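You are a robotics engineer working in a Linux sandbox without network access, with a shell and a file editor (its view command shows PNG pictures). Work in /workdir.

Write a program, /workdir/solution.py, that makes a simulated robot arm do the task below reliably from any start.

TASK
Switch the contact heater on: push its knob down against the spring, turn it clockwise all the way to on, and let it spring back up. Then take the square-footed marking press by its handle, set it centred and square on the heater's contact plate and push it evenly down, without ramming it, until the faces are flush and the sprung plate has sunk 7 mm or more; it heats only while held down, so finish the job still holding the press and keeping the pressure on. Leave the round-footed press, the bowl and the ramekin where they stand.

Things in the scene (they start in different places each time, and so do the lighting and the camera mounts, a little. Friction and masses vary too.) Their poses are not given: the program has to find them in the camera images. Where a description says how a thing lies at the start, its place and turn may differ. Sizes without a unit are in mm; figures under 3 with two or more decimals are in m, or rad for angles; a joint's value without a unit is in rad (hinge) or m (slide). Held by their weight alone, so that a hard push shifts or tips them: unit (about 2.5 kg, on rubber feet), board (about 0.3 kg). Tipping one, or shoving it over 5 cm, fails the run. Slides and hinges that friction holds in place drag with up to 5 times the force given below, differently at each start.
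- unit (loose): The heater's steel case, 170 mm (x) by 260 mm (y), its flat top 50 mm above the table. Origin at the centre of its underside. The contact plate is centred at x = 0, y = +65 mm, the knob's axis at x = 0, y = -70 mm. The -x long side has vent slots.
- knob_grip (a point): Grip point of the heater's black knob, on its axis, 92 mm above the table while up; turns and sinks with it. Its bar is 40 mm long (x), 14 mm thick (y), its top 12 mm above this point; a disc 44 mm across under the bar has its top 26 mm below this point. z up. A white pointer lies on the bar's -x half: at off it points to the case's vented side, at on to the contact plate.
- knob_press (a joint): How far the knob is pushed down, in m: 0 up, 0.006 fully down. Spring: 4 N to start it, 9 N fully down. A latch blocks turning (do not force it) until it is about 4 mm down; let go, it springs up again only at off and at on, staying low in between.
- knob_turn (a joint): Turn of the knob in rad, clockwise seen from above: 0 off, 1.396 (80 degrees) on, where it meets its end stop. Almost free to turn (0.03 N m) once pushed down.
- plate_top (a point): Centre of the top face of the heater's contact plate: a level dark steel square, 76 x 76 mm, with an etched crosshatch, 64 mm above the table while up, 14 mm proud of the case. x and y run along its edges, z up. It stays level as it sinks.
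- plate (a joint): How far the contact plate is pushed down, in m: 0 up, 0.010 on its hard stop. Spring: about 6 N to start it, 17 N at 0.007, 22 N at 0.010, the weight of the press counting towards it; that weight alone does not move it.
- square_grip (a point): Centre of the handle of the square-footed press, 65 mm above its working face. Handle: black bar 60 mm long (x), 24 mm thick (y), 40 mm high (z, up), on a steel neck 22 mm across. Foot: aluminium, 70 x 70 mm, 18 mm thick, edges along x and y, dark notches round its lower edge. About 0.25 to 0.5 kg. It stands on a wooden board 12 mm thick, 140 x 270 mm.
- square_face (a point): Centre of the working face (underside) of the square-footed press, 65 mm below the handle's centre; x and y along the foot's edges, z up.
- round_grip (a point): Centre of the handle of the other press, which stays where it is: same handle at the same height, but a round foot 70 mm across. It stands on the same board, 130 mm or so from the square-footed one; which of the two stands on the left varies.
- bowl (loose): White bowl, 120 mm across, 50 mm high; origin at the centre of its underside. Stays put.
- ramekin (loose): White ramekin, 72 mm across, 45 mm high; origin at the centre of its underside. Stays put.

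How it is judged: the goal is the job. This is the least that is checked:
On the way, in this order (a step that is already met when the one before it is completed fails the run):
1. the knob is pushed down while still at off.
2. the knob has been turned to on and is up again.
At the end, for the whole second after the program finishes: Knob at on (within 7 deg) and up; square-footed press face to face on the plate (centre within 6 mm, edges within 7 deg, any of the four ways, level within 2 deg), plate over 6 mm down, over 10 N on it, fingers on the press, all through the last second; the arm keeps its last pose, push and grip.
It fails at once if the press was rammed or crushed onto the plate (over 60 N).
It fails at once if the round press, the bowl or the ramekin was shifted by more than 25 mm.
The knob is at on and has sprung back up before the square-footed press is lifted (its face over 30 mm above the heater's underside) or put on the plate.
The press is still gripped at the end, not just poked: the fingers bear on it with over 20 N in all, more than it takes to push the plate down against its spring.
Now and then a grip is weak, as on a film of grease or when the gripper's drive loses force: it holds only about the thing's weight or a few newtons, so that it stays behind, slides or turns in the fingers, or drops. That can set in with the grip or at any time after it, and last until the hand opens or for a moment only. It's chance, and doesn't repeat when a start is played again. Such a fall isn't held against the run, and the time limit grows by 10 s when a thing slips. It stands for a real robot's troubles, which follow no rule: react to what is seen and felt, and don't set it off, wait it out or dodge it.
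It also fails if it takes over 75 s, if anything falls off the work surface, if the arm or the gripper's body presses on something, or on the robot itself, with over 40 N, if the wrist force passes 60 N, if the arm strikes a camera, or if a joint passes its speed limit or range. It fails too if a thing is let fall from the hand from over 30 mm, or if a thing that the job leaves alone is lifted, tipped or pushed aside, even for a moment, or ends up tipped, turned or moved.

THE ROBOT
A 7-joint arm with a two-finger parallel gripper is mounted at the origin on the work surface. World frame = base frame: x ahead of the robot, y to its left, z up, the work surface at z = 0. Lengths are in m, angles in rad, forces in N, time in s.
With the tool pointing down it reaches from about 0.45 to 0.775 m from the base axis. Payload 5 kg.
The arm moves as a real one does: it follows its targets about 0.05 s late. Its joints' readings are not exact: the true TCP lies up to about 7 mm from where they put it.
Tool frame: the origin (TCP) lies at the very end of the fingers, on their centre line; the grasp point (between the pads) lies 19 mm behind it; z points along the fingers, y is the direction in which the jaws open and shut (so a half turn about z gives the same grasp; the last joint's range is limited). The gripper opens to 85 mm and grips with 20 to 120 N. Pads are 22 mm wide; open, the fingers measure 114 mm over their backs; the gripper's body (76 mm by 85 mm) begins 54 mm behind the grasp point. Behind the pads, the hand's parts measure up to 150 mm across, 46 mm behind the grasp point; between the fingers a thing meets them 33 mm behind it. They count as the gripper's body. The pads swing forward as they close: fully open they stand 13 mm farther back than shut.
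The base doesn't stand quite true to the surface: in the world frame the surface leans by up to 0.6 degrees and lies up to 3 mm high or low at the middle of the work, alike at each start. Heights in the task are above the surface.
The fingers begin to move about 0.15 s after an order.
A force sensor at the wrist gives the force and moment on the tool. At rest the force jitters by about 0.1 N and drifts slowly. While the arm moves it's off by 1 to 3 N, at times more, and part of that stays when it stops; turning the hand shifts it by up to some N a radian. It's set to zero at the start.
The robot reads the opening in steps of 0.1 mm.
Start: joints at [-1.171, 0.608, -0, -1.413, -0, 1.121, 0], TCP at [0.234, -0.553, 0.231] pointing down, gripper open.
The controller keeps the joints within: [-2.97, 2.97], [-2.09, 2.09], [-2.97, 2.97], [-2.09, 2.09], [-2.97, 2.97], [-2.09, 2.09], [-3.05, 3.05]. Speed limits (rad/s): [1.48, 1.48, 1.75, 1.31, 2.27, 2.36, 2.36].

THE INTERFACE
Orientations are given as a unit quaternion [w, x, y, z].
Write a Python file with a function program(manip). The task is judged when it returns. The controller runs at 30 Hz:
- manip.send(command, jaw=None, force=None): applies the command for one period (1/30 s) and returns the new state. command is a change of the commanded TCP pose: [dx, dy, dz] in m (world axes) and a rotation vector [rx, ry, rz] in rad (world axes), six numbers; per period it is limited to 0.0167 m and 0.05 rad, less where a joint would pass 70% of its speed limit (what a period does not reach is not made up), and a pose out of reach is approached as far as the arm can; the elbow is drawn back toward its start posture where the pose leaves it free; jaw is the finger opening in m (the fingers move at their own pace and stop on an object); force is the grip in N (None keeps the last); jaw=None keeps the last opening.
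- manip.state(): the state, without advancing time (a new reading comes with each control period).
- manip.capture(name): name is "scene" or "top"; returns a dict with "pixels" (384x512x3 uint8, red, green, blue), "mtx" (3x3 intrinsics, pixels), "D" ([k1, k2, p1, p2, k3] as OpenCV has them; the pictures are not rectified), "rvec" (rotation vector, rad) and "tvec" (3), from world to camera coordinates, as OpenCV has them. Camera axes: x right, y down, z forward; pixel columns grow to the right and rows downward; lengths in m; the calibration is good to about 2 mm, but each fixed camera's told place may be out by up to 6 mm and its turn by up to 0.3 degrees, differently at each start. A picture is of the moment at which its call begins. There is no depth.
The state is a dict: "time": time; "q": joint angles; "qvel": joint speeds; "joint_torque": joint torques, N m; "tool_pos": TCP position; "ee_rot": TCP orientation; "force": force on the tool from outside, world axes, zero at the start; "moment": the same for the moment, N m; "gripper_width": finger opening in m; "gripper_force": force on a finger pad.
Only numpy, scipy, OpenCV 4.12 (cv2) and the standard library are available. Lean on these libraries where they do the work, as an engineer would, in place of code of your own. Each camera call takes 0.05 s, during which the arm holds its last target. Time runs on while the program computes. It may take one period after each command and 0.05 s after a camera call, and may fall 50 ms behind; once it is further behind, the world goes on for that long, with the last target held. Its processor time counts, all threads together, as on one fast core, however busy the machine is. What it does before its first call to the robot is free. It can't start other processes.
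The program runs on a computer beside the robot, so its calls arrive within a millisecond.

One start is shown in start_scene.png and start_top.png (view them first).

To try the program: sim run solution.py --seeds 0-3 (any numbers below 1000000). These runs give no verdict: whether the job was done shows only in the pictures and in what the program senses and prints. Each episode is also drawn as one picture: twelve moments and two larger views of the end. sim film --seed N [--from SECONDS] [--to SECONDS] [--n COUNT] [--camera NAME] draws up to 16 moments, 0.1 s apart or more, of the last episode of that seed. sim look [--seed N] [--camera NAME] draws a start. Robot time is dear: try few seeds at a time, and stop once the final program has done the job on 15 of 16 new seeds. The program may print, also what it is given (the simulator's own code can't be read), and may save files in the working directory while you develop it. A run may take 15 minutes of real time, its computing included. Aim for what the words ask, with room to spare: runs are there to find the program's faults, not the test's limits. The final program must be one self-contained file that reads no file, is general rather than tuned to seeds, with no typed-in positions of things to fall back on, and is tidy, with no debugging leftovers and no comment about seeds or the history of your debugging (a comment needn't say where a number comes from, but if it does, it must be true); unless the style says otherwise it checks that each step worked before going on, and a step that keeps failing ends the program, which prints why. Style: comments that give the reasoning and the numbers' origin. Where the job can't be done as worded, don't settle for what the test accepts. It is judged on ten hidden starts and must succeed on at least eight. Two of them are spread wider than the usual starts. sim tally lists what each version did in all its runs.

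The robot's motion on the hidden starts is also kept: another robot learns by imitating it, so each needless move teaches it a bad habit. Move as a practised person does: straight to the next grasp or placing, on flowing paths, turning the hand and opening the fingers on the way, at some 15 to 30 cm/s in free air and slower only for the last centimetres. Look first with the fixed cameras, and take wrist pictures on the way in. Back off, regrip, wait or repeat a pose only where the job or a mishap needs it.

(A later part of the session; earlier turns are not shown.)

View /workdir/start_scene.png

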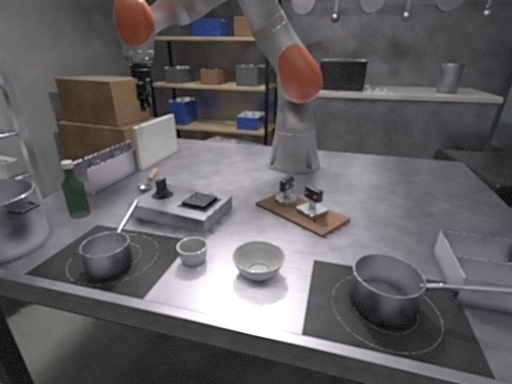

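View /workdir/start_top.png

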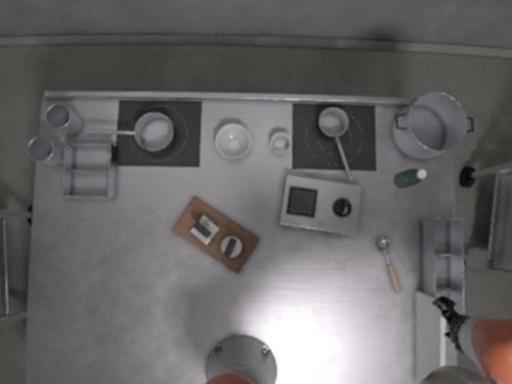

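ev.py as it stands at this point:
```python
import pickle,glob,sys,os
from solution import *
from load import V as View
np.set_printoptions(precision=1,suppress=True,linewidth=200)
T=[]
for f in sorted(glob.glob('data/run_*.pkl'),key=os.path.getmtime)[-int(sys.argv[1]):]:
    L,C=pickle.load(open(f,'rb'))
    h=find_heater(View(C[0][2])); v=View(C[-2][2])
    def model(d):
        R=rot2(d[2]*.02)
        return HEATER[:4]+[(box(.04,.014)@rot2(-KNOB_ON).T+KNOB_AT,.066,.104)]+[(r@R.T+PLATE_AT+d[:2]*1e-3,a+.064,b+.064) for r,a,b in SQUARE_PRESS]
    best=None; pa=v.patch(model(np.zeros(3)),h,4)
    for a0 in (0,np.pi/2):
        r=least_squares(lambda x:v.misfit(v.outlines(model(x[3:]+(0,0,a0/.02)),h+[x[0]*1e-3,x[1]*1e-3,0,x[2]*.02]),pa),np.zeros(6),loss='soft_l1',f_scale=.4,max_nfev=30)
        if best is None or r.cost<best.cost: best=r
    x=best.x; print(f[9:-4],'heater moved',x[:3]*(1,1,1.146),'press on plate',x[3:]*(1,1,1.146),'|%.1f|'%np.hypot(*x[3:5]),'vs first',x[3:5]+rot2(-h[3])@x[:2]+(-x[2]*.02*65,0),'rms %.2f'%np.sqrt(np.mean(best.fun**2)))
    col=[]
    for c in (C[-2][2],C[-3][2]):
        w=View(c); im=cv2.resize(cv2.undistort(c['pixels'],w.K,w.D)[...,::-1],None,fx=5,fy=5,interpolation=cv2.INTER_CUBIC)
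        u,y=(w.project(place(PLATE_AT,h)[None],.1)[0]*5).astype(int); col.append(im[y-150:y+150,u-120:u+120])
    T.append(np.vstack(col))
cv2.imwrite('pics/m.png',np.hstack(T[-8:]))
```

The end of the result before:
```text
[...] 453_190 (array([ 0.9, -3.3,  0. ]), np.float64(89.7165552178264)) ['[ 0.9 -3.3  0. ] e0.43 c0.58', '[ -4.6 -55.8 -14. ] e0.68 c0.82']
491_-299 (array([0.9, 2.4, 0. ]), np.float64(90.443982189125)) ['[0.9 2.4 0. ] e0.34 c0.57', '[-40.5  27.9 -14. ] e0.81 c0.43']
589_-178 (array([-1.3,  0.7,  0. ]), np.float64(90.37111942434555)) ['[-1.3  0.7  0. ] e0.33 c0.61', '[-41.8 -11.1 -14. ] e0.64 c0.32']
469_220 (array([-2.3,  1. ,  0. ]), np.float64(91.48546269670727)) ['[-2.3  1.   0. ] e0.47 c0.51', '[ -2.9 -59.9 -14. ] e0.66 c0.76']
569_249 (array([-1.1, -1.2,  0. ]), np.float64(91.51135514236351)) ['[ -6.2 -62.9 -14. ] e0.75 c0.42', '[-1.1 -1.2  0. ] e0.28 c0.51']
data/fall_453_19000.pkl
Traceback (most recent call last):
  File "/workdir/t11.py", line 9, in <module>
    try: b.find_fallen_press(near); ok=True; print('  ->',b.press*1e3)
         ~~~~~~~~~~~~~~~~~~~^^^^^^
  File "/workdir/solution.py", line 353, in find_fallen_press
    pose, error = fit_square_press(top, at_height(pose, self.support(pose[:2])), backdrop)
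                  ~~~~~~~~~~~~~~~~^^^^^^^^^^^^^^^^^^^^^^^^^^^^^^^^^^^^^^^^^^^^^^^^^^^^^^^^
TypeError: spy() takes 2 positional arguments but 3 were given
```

```bash
cd /workdir; for s in 100 109 117 136; do sim run dev.py --seeds $s | grep -v -e printed -e drawn -e '^1 run'; done; OMP_NUM_THREADS=1 python3 ev.py 4; sed -n '/^class Bench/,$p' solution.py; python3 -m pyflakes solution.py; awk 'length>110' solution.py
```

```text
seed 100: ran (21.16 s, 0.53 s of it while the program computed)
  peaks (forces smoothed over 0.04 s; joint_speed as a share of its limit): {'wrist_N': 26.48, 'joint_speed': 0.66}
    t 15.8 look -3.1
    Done: holding the press down with 20 N.
    key 449_258 T 17.4 offset [1.6 8. ] lean [0.5 0.6] F [-3.3 -0.6 19.5] cop [ 3.2 -6.2] z 102.6
seed 109: ran (22.01 s, 0.61 s of it while the program computed)
  peaks (forces smoothed over 0.04 s; joint_speed as a share of its limit): {'wrist_N': 20.0, 'joint_speed': 0.65}
    t 13.5 look -0.9
    Press: it slides up in the fingers.
    t 15.2 look 2.5
    t 16.6 look -0.9
    Done: holding the press down with 19 N.
    key 598_-303 T 18.1 offset [1.9 7.2] lean [0.  0.5] F [-3.4  1.1 19.5] cop [-3.9 -3.5] z 101.7
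seed 117: ran (22.59 s, 0.42 s of it while the program computed)
  peaks (forces smoothed over 0.04 s; joint_speed as a share of its limit): {'wrist_N': 23.17, 'joint_speed': 0.61}
    t 17.3 look 3.0
    Done: holding the press down with 20 N.
    key 438_302 T 18.8 offset [ 2.9 -7.4] lean [-0.6  0.4] F [-2.8 -2.7 19.5] cop [ 3.7 -3.6] z 103.2
seed 136: ran (25.25 s, 0.48 s of it while the program computed)
  peaks (forces smoothed over 0.04 s; joint_speed as a share of its limit): {'wrist_N': 21.35, 'joint_speed': 0.62}
    Press: the grip is weak.
    t 16.8 look 2.6
    Press: it slides up in the fingers.
    t 18.5 look 1.7
    t 19.8 look 2.9
    Done: holding the press down with 20 N.
    key 571_228 T 21.4 offset [-3.2 -7.1] lean [0.1 0.4] F [-3.2 -1.6 19.5] cop [5.1 5.5] z 101.9
449_258 heater moved [ 1.8 -1.2 -1.4] press on plate [-4.8  1.   2.2] |4.9| vs first [-1.1  0.4] rms 0.46
598_-303 heater moved [ 0.5  1.  -0.1] press on plate [-1.5 -0.6 -0.3] |1.7| vs first [-1.   0.5] rms 0.34
438_302 heater moved [-0.   0.4  0.3] press on plate [ 1.3  0.7 -1.5] |1.5| vs first [0.9 1.1] rms 0.29
571_228 heater moved [ 0.5  0.1 -0.3] press on plate [-2.4 -0.5  1.2] |2.5| vs first [-1.5 -0.3] rms 0.37
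class Bench:
    """Where the things are, as the top camera has it, and how that maps to the arm's readings."""

    # Touching the knob showed the true TCP about this much farther from the base than it reads.
    OVERREACH = 0.0065

    def __init__(self, manip):
        self.manip = manip
        self.first_top = View(manip, "top", frames=2)
        scene = View(manip, "scene", frames=2)
        self.heater = find_heater(self.first_top)
        self.press, self.round_press, self.board = find_presses(self.first_top)
        self.first_press = self.press
        self.knob = np.r_[place(KNOB_AT, self.heater), 0, self.heater[3]]
        self.plate = np.r_[place(PLATE_AT, self.heater), PLATE_TOP, self.heater[3]]
        self.offset = np.zeros(2)       # the rest of the error, known once the knob is turned

        # The scene camera has its own error, which cancels when it is compared only with itself.
        # It sees the plate best now, before the hand and the press cast shadows on it.
        self.heater_in_scene = self.heater
        for margin in (8, 3):
            patch = scene.patch(HEATER, self.heater_in_scene, margin, grey=True)
            self.heater_in_scene, _ = scene.fit(HEATER, self.heater_in_scene, patch, turn=False)
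        # That camera measures well only across its line of sight.
        self.sideways = rot2(np.pi / 2) @ unit(self.plate[:2] - scene.eye[:2])

    def for_arm(self, pose):
        """The arm's reading that puts the TCP at a pose seen by the top camera."""
        return pose + np.r_[self.offset - self.OVERREACH * unit(pose[:2]), 0, 0]

    def learn_knob_axis(self, xy, direction=None):
        """The knob's axis was felt at this arm reading (if given, along `direction` only)."""
        error = xy - self.for_arm(self.knob)[:2]
        self.offset += error if direction is None else direction * (direction @ error)

    def support(self, xy):
        """Height of what a press would stand on at xy."""
        for outline, z in ((place(PLATE[1][0], self.heater), PLATE_TOP),
                           (place(CASE, self.heater), CASE_TOP), (self.board, BOARD_TOP)):
            if outside(outline, xy[None])[0] < 0:
                return z
        return 0.0

    def find_fallen_press(self, near):
        """Look for the square press round the place where it fell, whatever it now stands on."""
        top = View(self.manip, "top", frames=2)
        yaws = np.radians(np.arange(0, 180, 10))

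        def dark_bars(view):
            plan = view.plan(self.support(near) + 0.070)[..., 0]
            bars = []
            for yaw in yaws:
                bar, left, right = (mean_over(plan, box(0.050, width, (0, y)) @ rot2(yaw).T)
                                    for width, y in ((0.018, 0), (0.010, 0.026), (0.010, -0.026)))
                bars.append((left + right + np.minimum(left, right)) / 3 - bar)
            return np.array(bars)

        # Dark bars that were there from the start are other things, bar the press's own place.
        cells = PLAN_CORNER + np.dstack(np.meshgrid(*map(np.arange, PLAN_SIZE))) * CELL
        elsewhere = np.linalg.norm(cells - self.first_press[:2], axis=2) > 0.060
        bars = dark_bars(top) - np.maximum(dark_bars(self.first_top), 0) * elsewhere
        score = bars.max(0) * (np.linalg.norm(cells - near, axis=2) < 0.18)
        found = []
        for (column, row), xy in peaks(score, 4):
            pose = np.r_[xy, self.support(xy), yaws[bars[:, row, column].argmax()]]
            backdrop = top.outlines(PLATE, self.heater) if pose[2] == PLATE_TOP else ()
            pose, _ = top.fit(SQUARE_PRESS, pose, top.patch(SQUARE_PRESS, pose, 5), backdrop=backdrop)
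            pose, error = fit_square_press(top, at_height(pose, self.support(pose[:2])), backdrop)
            clear = min(np.linalg.norm(pose[:2] - thing[:2]) for thing in (self.round_press, self.knob))
            if clear > 0.050 and error < 0.65 and top.handle_contrast(pose) > 0.25:
                found.append((error - score[row, column], *pose))
        if not found:
            raise Failure("the press fell and is not to be seen standing upright")
        self.press = np.array(min(found)[1:])

    def press_off_centre(self, yaw, gap):
        """How far `sideways` from the plate's centre a press is that hangs `gap` above it."""
        scene = View(self.manip, "scene")
        centred = np.r_[place(PLATE_AT, self.heater_in_scene), PLATE_TOP + gap, yaw]
        backdrop = scene.outlines(PLATE, self.heater_in_scene)
        steps = np.array([[*self.sideways, 0, 0], [0, 0, 1, 0]]) * 0.001

        def surroundings(pose, margin):
            points, values = scene.patch(SQUARE_PRESS, pose, margin, grey=True)
            seen = outside(scene.outlines(FINGERS, centred)[0], points) > 0
            return points[seen], values[seen]

        def residuals(mm):      # sideways and up; the arm knows the height to some 3 mm
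            regions = backdrop + scene.outlines(SQUARE_PRESS, centred + mm @ steps)
            return np.r_[scene.misfit(regions, patch), mm[1] / 3]

        patch = surroundings(centred, 7)
        grid = np.mgrid[-16:17:4, -5:6:5].reshape(2, -1).T.astype(float)
        shift = min(grid, key=lambda mm: np.sum(residuals(mm) ** 2))
        patch = surroundings(centred + shift @ steps, 4)
        shift, error = robust_fit(residuals, shift)
        if error > 0.7:     # true fits leave 0.35 to 0.55
            print("The scene camera cannot make out the press; going by touch alone.")
            return 0.0
        return shift[0] * 0.001


# ------------------------------------------------------------------------------------ motion

DT = 1 / 30
FAST, LIFT, SLOW = 0.28, 0.20, 0.10     # m/s: in free air, straight up, the last centimetres
TURN_RATE = 1.2         # rad/s; leaves room for the base's share under the last joint's 1.65
WRIST_RANGE = 2.85      # the last joint stops at 3.05
INNER_REACH = 0.43      # nearer the base than some 0.40 the elbow is at its limit
CLEARANCE = 0.025       # over things passed on the way; heights are uncertain by up to 10 mm
BUMP = 8                # N; more than the sensor is ever off by in motion


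def hand_yaw(yaw, near, xy, then_turning=0.0):
    """Of the grasps half a turn apart, the one nearest `near` that the last joint allows."""
    bearing = np.arctan2(xy[1], xy[0])      # pointing down, the last joint is at bearing - yaw
    options = nearest_turn(yaw, near, np.pi) + np.pi * np.array([0, -1, 1])
    allowed = [y for y in options if max(abs(bearing - y), abs(bearing - y - then_turning)) < WRIST_RANGE]
    return min(allowed, key=lambda y: abs(y - near))


class Arm:
    """Absolute targets, smooth paths and tared forces on top of the incremental interface."""

    def __init__(self, manip):
        self.manip = manip
        self.state = manip.state()
        self.target = np.zeros(4)
        self.target = self.pose
        self.lean = np.zeros(2)     # small tilt of the hand about world x and y
        self.grip = 20              # N, as last ordered
        self.tare()

    @property
    def pose(self):
        x_axis = Rotation.from_quat(self.state["ee_rot"], scalar_first=True).apply([1, 0, 0])
        yaw = nearest_turn(np.arctan2(x_axis[1], x_axis[0]), self.target[3], 2 * np.pi)
        return np.r_[self.state["tool_pos"], yaw]

    @property
    def force(self):
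        return self.state["force"] - self.zero["force"]

    @property
    def moment(self):
        return self.state["moment"] - self.zero["moment"]

    @property
    def width(self):
        return self.state["gripper_width"]

    @property
    def grip_is_weak(self):
        """A sound grip reads at least 95 % of its order; one that slides reads far less."""
        return self.state["gripper_force"] < 0.7 * self.grip

    def tare(self):
        self.zero = self.state

    def step(self, target=None, lean=None, jaw=None):
        """Send one period's command."""
        def orientation():
            return Rotation.from_rotvec([*self.lean, 0]) * Rotation.from_rotvec([0, 0, self.target[3]])

        position, before = self.target[:3], orientation()
        self.target = self.target if target is None else np.array(target, float)
        self.lean = self.lean if lean is None else lean
        turn = (orientation() * before.inv()).as_rotvec()
        self.state = self.manip.send([*(self.target[:3] - position), *turn], jaw, self.grip)

    def glide(self, legs, jaw=None, until=None, blend=0.5):
        """Flow through (pose, speed) legs, ending upright; True if `until` cut the move short.

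        Averaging the straight legs over `blend` seconds rounds their corners and eases the
        start and the stop.
        """
        poses = np.array([self.target] + [pose for pose, _ in legs])
        changes = np.diff(poses, axis=0)
        durations = np.maximum(np.linalg.norm(changes[:, :3], axis=1) / [speed for _, speed in legs],
                               np.abs(changes[:, 3]) / TURN_RATE)
        times = np.r_[0, np.cumsum(durations + 1e-6)]
        window = np.hanning(int(blend / DT) + 2)[1:-1]
        ticks = np.arange(2 - len(window), times[-1] / DT + len(window)) * DT
        path = np.array([np.interp(ticks, times, column) for column in poses.T])
        radius = np.hypot(*path[:2])
        path[:2] *= np.maximum(1, min(INNER_REACH, radius[0], radius[-1]) / radius)
        path = np.transpose([np.convolve(row, window / window.sum(), "valid") for row in path])

        sent = np.array([self.target] * 3)
        for target, lean in zip(path, np.linspace(self.lean, 0, len(path))):
            self.step(target, lean, jaw)
            if until and until():
                return True
            # The arm was measured to trail its targets by 1.27 periods, to within 0.5 mm.
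            # Anything beyond that was cut off by the controller's limits and must be sent again.
            sent = np.r_[sent[1:], [target]]
            lost = self.pose - (0.27 * sent[0] + 0.73 * sent[1])
            if np.linalg.norm(lost[:3]) > 0.0008 or abs(lost[3]) > 0.005:
                sent += 0.4 * lost
                self.target = sent[-1].copy()
        return False

    def reach(self, goal, travel_z, jaw, descent=SLOW):
        """Go over to `goal` at `travel_z` or above and come down on it with the fingers open."""
        legs = [(at_height(goal, travel_z), FAST), (goal, descent)]
        if self.target[2] < travel_z and np.linalg.norm(goal[:2] - self.target[:2]) > 0.005:
            legs.insert(0, (at_height(self.target, travel_z), LIFT))
        self.tare()
        if self.glide(legs, jaw, until=lambda: self.force[2] > BUMP):
            self.glide([(at_height(self.target, travel_z), LIFT)], blend=0.2)
            raise Mishap("the fingers bumped into something")

    def close_on(self, thickness, grip):
        """Grip a bar, moving the hand to its middle rather than shoving the bar to the hand's."""
        across = rot2(self.target[3])[:, 1]
        side, jaw, self.grip = 0, self.width, grip
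        for tick in range(75):
            jaw = max(jaw - 0.036 * DT, 0)      # slowly enough to touch with under 10 N
            self.step(jaw=jaw)
            if tick < 3:                        # the arm has settled, the fingers are yet to move
                self.tare()
            elif abs(self.force[:2] @ across) > 0.8:    # well clear of the 0.1 N of jitter
                side = np.sign(self.force[:2] @ across)
            if side or self.width < thickness + 0.001:
                break
        # If one finger touched first, all of the remaining gap is on the other side.
        start, shift = self.target, side * across * max(self.width - thickness, 0) / 2
        for share in (0.25, 0.5, 0.75, 0.9, 1):
            self.step(start + np.r_[share * shift, 0, 0], jaw=0)
        for _ in range(15):     # yield to what side force is left (the grip gives some 10 N/mm)
            self.step(self.target + np.r_[across * (self.force[:2] @ across) * 3e-5, 0, 0])
            if not self.grip_is_weak:
                break
        self.check_grip(thickness)

    def check_grip(self, thickness):
        if self.width < thickness - 0.005:
            raise Dropped("there is nothing between the fingers")
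        if self.width > thickness + 0.002:
            raise Mishap("the bar is askew in the fingers")
        if self.grip_is_weak:
            raise Mishap("the grip is weak")

    def let_go(self, jaw):
        """Open the fingers, and wait only until they are off the thing."""
        free = min(self.width + 0.005, jaw - 0.002)
        for _ in range(20):
            self.step(jaw=jaw)
            if self.width > free:
                break


# ---------------------------------------------------------------------------------- the knob

KNOB_JAW = 0.050        # 18 mm to spare on each side, as the arm is not yet tied to the camera
KNOB_FORCE = 30         # N of grip: ample for a 9 N spring


def push_knob(arm):
    """Push the knob to the end of its stroke, easing off as the force nears the spring's 9 N."""
    start = arm.target[2]
    while arm.force[2] < 12:
        # Should the bar slide in the fingers, their tips meet the disc within 20 mm.
        if start - arm.target[2] > KNOB_STROKE + 0.020:
            raise Mishap("the knob does not push back")
        arm.step(arm.target - (0, 0, np.clip((13 - arm.force[2]) * 6e-5, 0, 0.0005), 0))
        arm.check_grip(KNOB_BAR)


def turn_knob(arm, on_yaw):
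    """Turn the pushed knob to its end stop; returns the x, y of its axis as the arm reads it.

    The hand holds the bar an unknown distance from the axis, and some 10 N sideways slides the
    heater. So a Kalman filter learns (axis x, axis y, that distance) from where the hand would
    be free of side force, and the hand circles the axis as estimated.
    """
    estimate = np.r_[arm.pose[:2], 0]
    along_bar = np.r_[rot2(arm.target[3])[:, 0], 1]
    spread = np.outer(along_bar, along_bar) * 0.008 ** 2 + np.eye(3) * 0.0005 ** 2
    rate = drag = 0.0
    while True:
        pose = arm.pose
        relaxed = pose[:2] + arm.force[:2] * 5e-5   # half the grip's give, to be safely stable
        seen = np.c_[np.eye(2), -rot2(pose[3])[:, 0]]
        spread += np.diag([1, 1, 0]) * 0.00004 ** 2     # the heater may creep
        gain = spread @ seen.T @ np.linalg.inv(seen @ spread @ seen.T + np.eye(2) * 0.00015 ** 2)
        estimate += gain @ (relaxed - seen @ estimate)
        spread -= gain @ seen @ spread

        # Start gently while the filter knows little, and brake so as to meet the stop softly.
        to_go = arm.target[3] - on_yaw
        rate = min(rate + 1.5 * DT, 1.0, 0.2 + np.sqrt(4 * max(to_go - 0.01, 0)))
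        yaw = arm.target[3] - rate * DT
        z = arm.target[2] - np.clip((14 - arm.force[2]) * 6e-6, -0.0002, 0.0002)    # keep it down
        arm.step([*(estimate[:2] - estimate[2] * rot2(yaw)[:, 0]), z, yaw])

        arm.check_grip(KNOB_BAR)
        torque = arm.moment[2]      # friction takes 0.15 N m at the most
        if to_go > 0.1:
            drag += 0.2 * (torque - drag)
            if torque > 0.6:
                raise Mishap("the knob is blocked")
        elif torque > drag + 0.15:
            return estimate[:2]
        elif to_go < -0.15:
            raise Mishap("the knob's end stop was not felt")


def switch_on(arm, bench):
    """Push, turn and release the knob, and learn from it the offset between camera and arm."""
    # The pads cover the bar, with the fingertips some 10 mm clear of the disc under it.
    grasp = at_height(bench.for_arm(bench.knob), KNOB_GRIP - PAD_BACK + 0.004)
    off_yaw = grasp[3] = hand_yaw(grasp[3], arm.target[3], grasp, then_turning=-KNOB_ON)
    on_yaw = off_yaw - KNOB_ON
    for attempt in range(5):
        try:
            if arm.target[2] > KNOB_TOP:    # not there yet, or backed off from a bump
                arm.reach(grasp, KNOB_TOP + 0.030, KNOB_JAW if attempt == 0 else KNOB_JAW + 0.025)
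            arm.close_on(KNOB_BAR, KNOB_FORCE)
            bench.learn_knob_axis(arm.pose[:2], rot2(arm.target[3])[:, 1])
            push_knob(arm)
            short_turn = arm.target[3] - on_yaw < 0.5   # tells little about the axis along the bar
            bench.learn_knob_axis(turn_knob(arm, on_yaw), rot2(on_yaw)[:, 1] if short_turn else None)
            # Ride up with the knob. Its spring still pushes with 4 N near the top, whereas a
            # knob that is latched low pulls on the fingers.
            arm.glide([(arm.target + (0, 0, KNOB_STROKE - 0.001, 0.006), 0.03)], blend=0.2)
            if arm.force[2] < 1.5:
                raise Mishap("the knob did not spring up")
            arm.let_go(PRESS_JAW)
            return
        except Mishap as mishap:
            print(f"Knob: {mishap}.")
            if arm.target[2] < KNOB_TOP:
                # A bar that lags behind the 22 mm pads pries them apart by about 22 mm a radian.
                lag = np.clip((arm.width - KNOB_BAR) / 0.022, 0, 0.5)
                arm.let_go(0.034)
                grasp = np.r_[arm.target[:2], grasp[2], np.clip(arm.target[3] + lag, on_yaw + 0.05, off_yaw)]
                arm.glide([(grasp, SLOW)], blend=0.2)
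    raise Failure("the knob could not be turned to on")


# --------------------------------------------------------------------------------- the press

PRESS_JAW = 0.046       # 11 mm to spare on each side
PRESS_FORCE = 60        # N of grip: friction must carry the 20 N push with plenty in hand
HOVER = 0.012           # face above the plate for the look that centres it
NEAR = 0.015            # closer than this, the hand counts as over a place
PUSH = 20               # N; sinks the plate 8.7 mm, between the 7 asked for and the stop at 10
FACE_LEVER = np.array([0, 0, -0.28])    # wrist sensor to working face, from moment over force


def take_press(arm, bench, after_mishap):
    """Bring the open fingers down round the square press's handle."""
    grasp = bench.for_arm(bench.press) + (0, 0, HANG, 0)
    grasp[3] = hand_yaw(grasp[3], arm.target[3], grasp)
    travel_z = max(KNOB_TOP, bench.press[2] + PRESS_TOP) + CLEARANCE
    if not after_mishap:
        arm.reach(grasp, travel_z, PRESS_JAW)
        return
    # Its place is less sure now, and from above a press on its side can pass for a standing
    # one. So open wider and come down slowly enough to stop on it.
    try:
        arm.reach(grasp, travel_z, PRESS_JAW + 0.014, descent=0.025)
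    except Mishap:
        raise Failure("the press is not standing as it seemed to; it has probably toppled") from None


def check_not_dropped(arm):
    if arm.width < HANDLE_BAR - 0.005:
        raise Dropped("it slipped out of the fingers")


def over_plate(arm, bench):
    """Hand pose that hangs the press just above the plate.

    Of the four ways to set it square, take one with the handle across the scene camera's line
    of sight: along the handle is where the press's place in the fingers is uncertain.
    """
    pose = bench.for_arm(bench.plate) + (0, 0, HANG + HOVER, 0)
    across_sight = nearest_turn(pose[3], np.arctan2(bench.sideways[1], bench.sideways[0]), np.pi / 2)
    pose[3] = hand_yaw(across_sight, arm.target[3], pose)
    return pose


def carry(arm, bench):
    """Take the press to just above the plate, no higher than the things on the way demand."""
    start, goal = arm.target, over_plate(arm, bench)
    route = np.linspace(start[:2], goal[:2], 40)
    tops = [PLATE_TOP]
    for thing, top in ((bench.knob, KNOB_TOP), (bench.round_press, BOARD_TOP + PRESS_TOP)):
        # Half the foot's diagonal (50 mm), the thing's radius (35 mm) and a margin.
        if np.linalg.norm(route - thing[:2], axis=1).min() < 0.105:
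            tops.append(top)
    on_plate = np.linalg.norm(start[:2] - goal[:2]) < NEAR
    travel_z = goal[2] if on_plate else max(tops) + CLEARANCE + HANG

    def bumped():
        check_not_dropped(arm)
        # While the press is still over its place it can be put straight back. Farther on, the
        # plate is the next safe place, so a weak grip is dealt with there.
        if np.linalg.norm(arm.target[:2] - start[:2]) < NEAR:
            arm.check_grip(HANDLE_BAR)
            return False
        if arm.grip_is_weak:
            arm.grip = 120      # squeeze as hard as the gripper can, to get it there
        return arm.force[2] > BUMP / 2 or np.linalg.norm(arm.force[:2]) > 1.5 * BUMP

    # A press that has slid down in the fingers, by at most 39 mm, meets things early. It comes
    # down slowly enough to stop within the plate's travel.
    for z in (travel_z, travel_z + 0.040):
        if not arm.glide([(at_height(arm.target, z), LIFT), (at_height(goal, z), FAST), (goal, 0.08)],
                         until=bumped):
            return
        if np.linalg.norm(arm.target[:2] - goal[:2]) < NEAR:
            raise Mishap("it hangs low in the fingers")
        arm.glide([(arm.target + (0, 0, 0.010, 0), SLOW)], blend=0.1)
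    raise Failure("the way to the plate is blocked")


def centre(arm, bench):
    """The x, y for the hand at which the hovering press is centred on the plate."""
    axes = rot2(arm.target[3])
    for _ in range(3):
        arm.check_grip(HANDLE_BAR)
        off = bench.press_off_centre(arm.target[3], HOVER)
        if abs(off) < 0.006:
            # Weigh the look against the touch. Measured from above, the look is good to about
            # 1.5 mm, the touch to about 2 mm along the handle and 1.3 mm across it.
            touch = axes @ np.diag([0.002, 0.0013]) ** 2 @ axes.T @ bench.sideways
            return arm.target[:2] - off * touch / (bench.sideways @ touch + 0.0015 ** 2)
        # So much is no mere error: the press is off-centre in the fingers. Move and look again.
        arm.glide([(arm.target - np.r_[axes[:, 0] * off / (axes[:, 0] @ bench.sideways), 0, 0], SLOW)],
                  blend=0.2)
    raise Mishap("it cannot be centred as it hangs")


def push_down(arm, xy):
    """Set the press on the plate at xy, level it on the way down and see that it stays down."""
    arm.step()
    arm.tare()      # from here on the force is the plate's whole load, the press's weight included
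    start = arm.target
    # The sideways correction is done within the first half of the gap, clear of the plate.
    for share in 0.5 - 0.5 * np.cos(np.linspace(0, np.pi, 9)[1:]):
        arm.step([*(start[:2] + share * (xy - start[:2])), arm.target[2] - 0.00075, start[3]])
        if arm.force[2] > 2.5:
            raise Mishap("it hangs low in the fingers")
    while arm.force[2] < 2.5 and arm.target[2] > start[2] - HOVER - 0.006:
        arm.step(arm.target - (0, 0, 0.0008, 0))
    touch_z = arm.pose[2]

    tipping, steady = np.zeros(2), 0
    for _ in range(150):
        arm.check_grip(HANDLE_BAR)
        load = arm.force[2]
        if load < PLATE_PRELOAD + PLATE_RATE * (touch_z - arm.pose[2]) - 7:     # 4 mm lost
            raise Mishap("it slides up in the fingers")
        # The moment about the face's centre, over the load, is how far out the plate bears on
        # the face: 35 mm on an edge, less once the faces are flush. Give way to it by leaning
        # about that centre.
        about_face = arm.moment - np.cross(FACE_LEVER, arm.force)
        tipping += 0.5 * (about_face[:2] / max(load, PLATE_PRELOAD) - tipping)
        lean = 0.05 * (tipping - np.clip(tipping, -0.006, 0.006))
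        if np.linalg.norm(arm.lean) > np.radians(3.5):
            raise Mishap("it has turned in the fingers")
        sink = np.clip((PUSH + 1 - load) * 8e-5, -0.0002, 0.0006) * (abs(PUSH - load) > 0.7)
        swing = np.cross([*lean, 0], [0, 0, HANG])
        arm.step(arm.target + np.r_[swing[:2], -sink, 0], arm.lean + lean)
        steady = steady + 1 if load > PUSH - 2 and np.abs(tipping).max() < 0.018 else 0
        if steady * DT >= 0.5:
            return
    raise Mishap("it does not sit flush")


def set_down(arm, bench):
    """Stand the press on what is under it and open the fingers round it, ready for a new grip."""
    hover = over_plate(arm, bench)
    on_plate = np.linalg.norm(arm.target[:2] - hover[:2]) < 2 * NEAR
    grasp = at_height(arm.target, (PLATE_TOP if on_plate else bench.press[2]) + HANG)
    for _ in range(25):     # take any push off first, or the plate's spring would throw the press
        if arm.force[2] > PLATE_PRELOAD + 1:
            arm.step(arm.target + (0, 0, 0.0006, 0))
    speed = 0.0
    while arm.force[2] < 2.5 and arm.target[2] > grasp[2]:
        # A weak grip gives way on landing; a sound one does not, and the arm is very stiff.
        speed = min(speed + DT, 0.05 if arm.grip_is_weak else 0.015)
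        arm.step(at_height(arm.target, max(arm.target[2] - speed * DT, grasp[2])))
        check_not_dropped(arm)
    arm.let_go(0.038)
    arm.glide([(grasp, SLOW)], blend=0.2)
    if on_plate:    # a press that hung askew settles somewhere else along its handle
        along = rot2(grasp[3])[:, 0]
        shift = ((bench.press_off_centre(grasp[3], 0) + (hover - grasp)[:2] @ bench.sideways)
                 / (along @ bench.sideways))
        if abs(shift) > 0.005:
            arm.glide([(grasp + np.r_[shift * along, 0, 0], SLOW)], blend=0.2)


def look_for_press(arm, bench):
    """Swing the arm aside, away from under the top camera's view of the spot, and find the press."""
    spot = arm.target[:2]
    arm.let_go(PRESS_JAW + 0.014)
    up = at_height(arm.target, max(arm.target[2], 0.18))    # above a press standing on the plate
    aside = np.r_[rot2(-0.65 * np.sign(spot[1])) @ unit(spot) * 0.48, up[2:]]
    aside[3] -= 0.65 * np.sign(spot[1])     # the wrist keeps its angle
    arm.glide([(up, LIFT), (aside, FAST)])
    bench.find_fallen_press(spot)


def press_plate(arm, bench):
    """Fetch the press and hold it down on the plate, mending what slips on the way."""
    in_fingers = False
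    for attempt in range(7):
        try:
            if in_fingers:
                set_down(arm, bench)
            else:
                if attempt > 0:
                    look_for_press(arm, bench)
                take_press(arm, bench, after_mishap=attempt > 0)
                in_fingers = True
            arm.close_on(HANDLE_BAR, PRESS_FORCE)
            carry(arm, bench)
            push_down(arm, centre(arm, bench))
            return
        except Mishap as mishap:
            print(f"Press: {mishap}.")
            in_fingers = in_fingers and not isinstance(mishap, Dropped)
    raise Failure("the press could not be held down on the plate")


def program(manip):
    try:
        bench = Bench(manip)
        arm = Arm(manip)
        switch_on(arm, bench)
        press_plate(arm, bench)
        print(f"Done: holding the press down with {arm.force[2]:.0f} N.")
    except Failure as failure:
        print(f"Stopped: {failure}.")
        self.K, self.D, rvec, self.t = (np.array(shots[0][key], float) for key in ("mtx", "D", "rvec", "tvec"))
```

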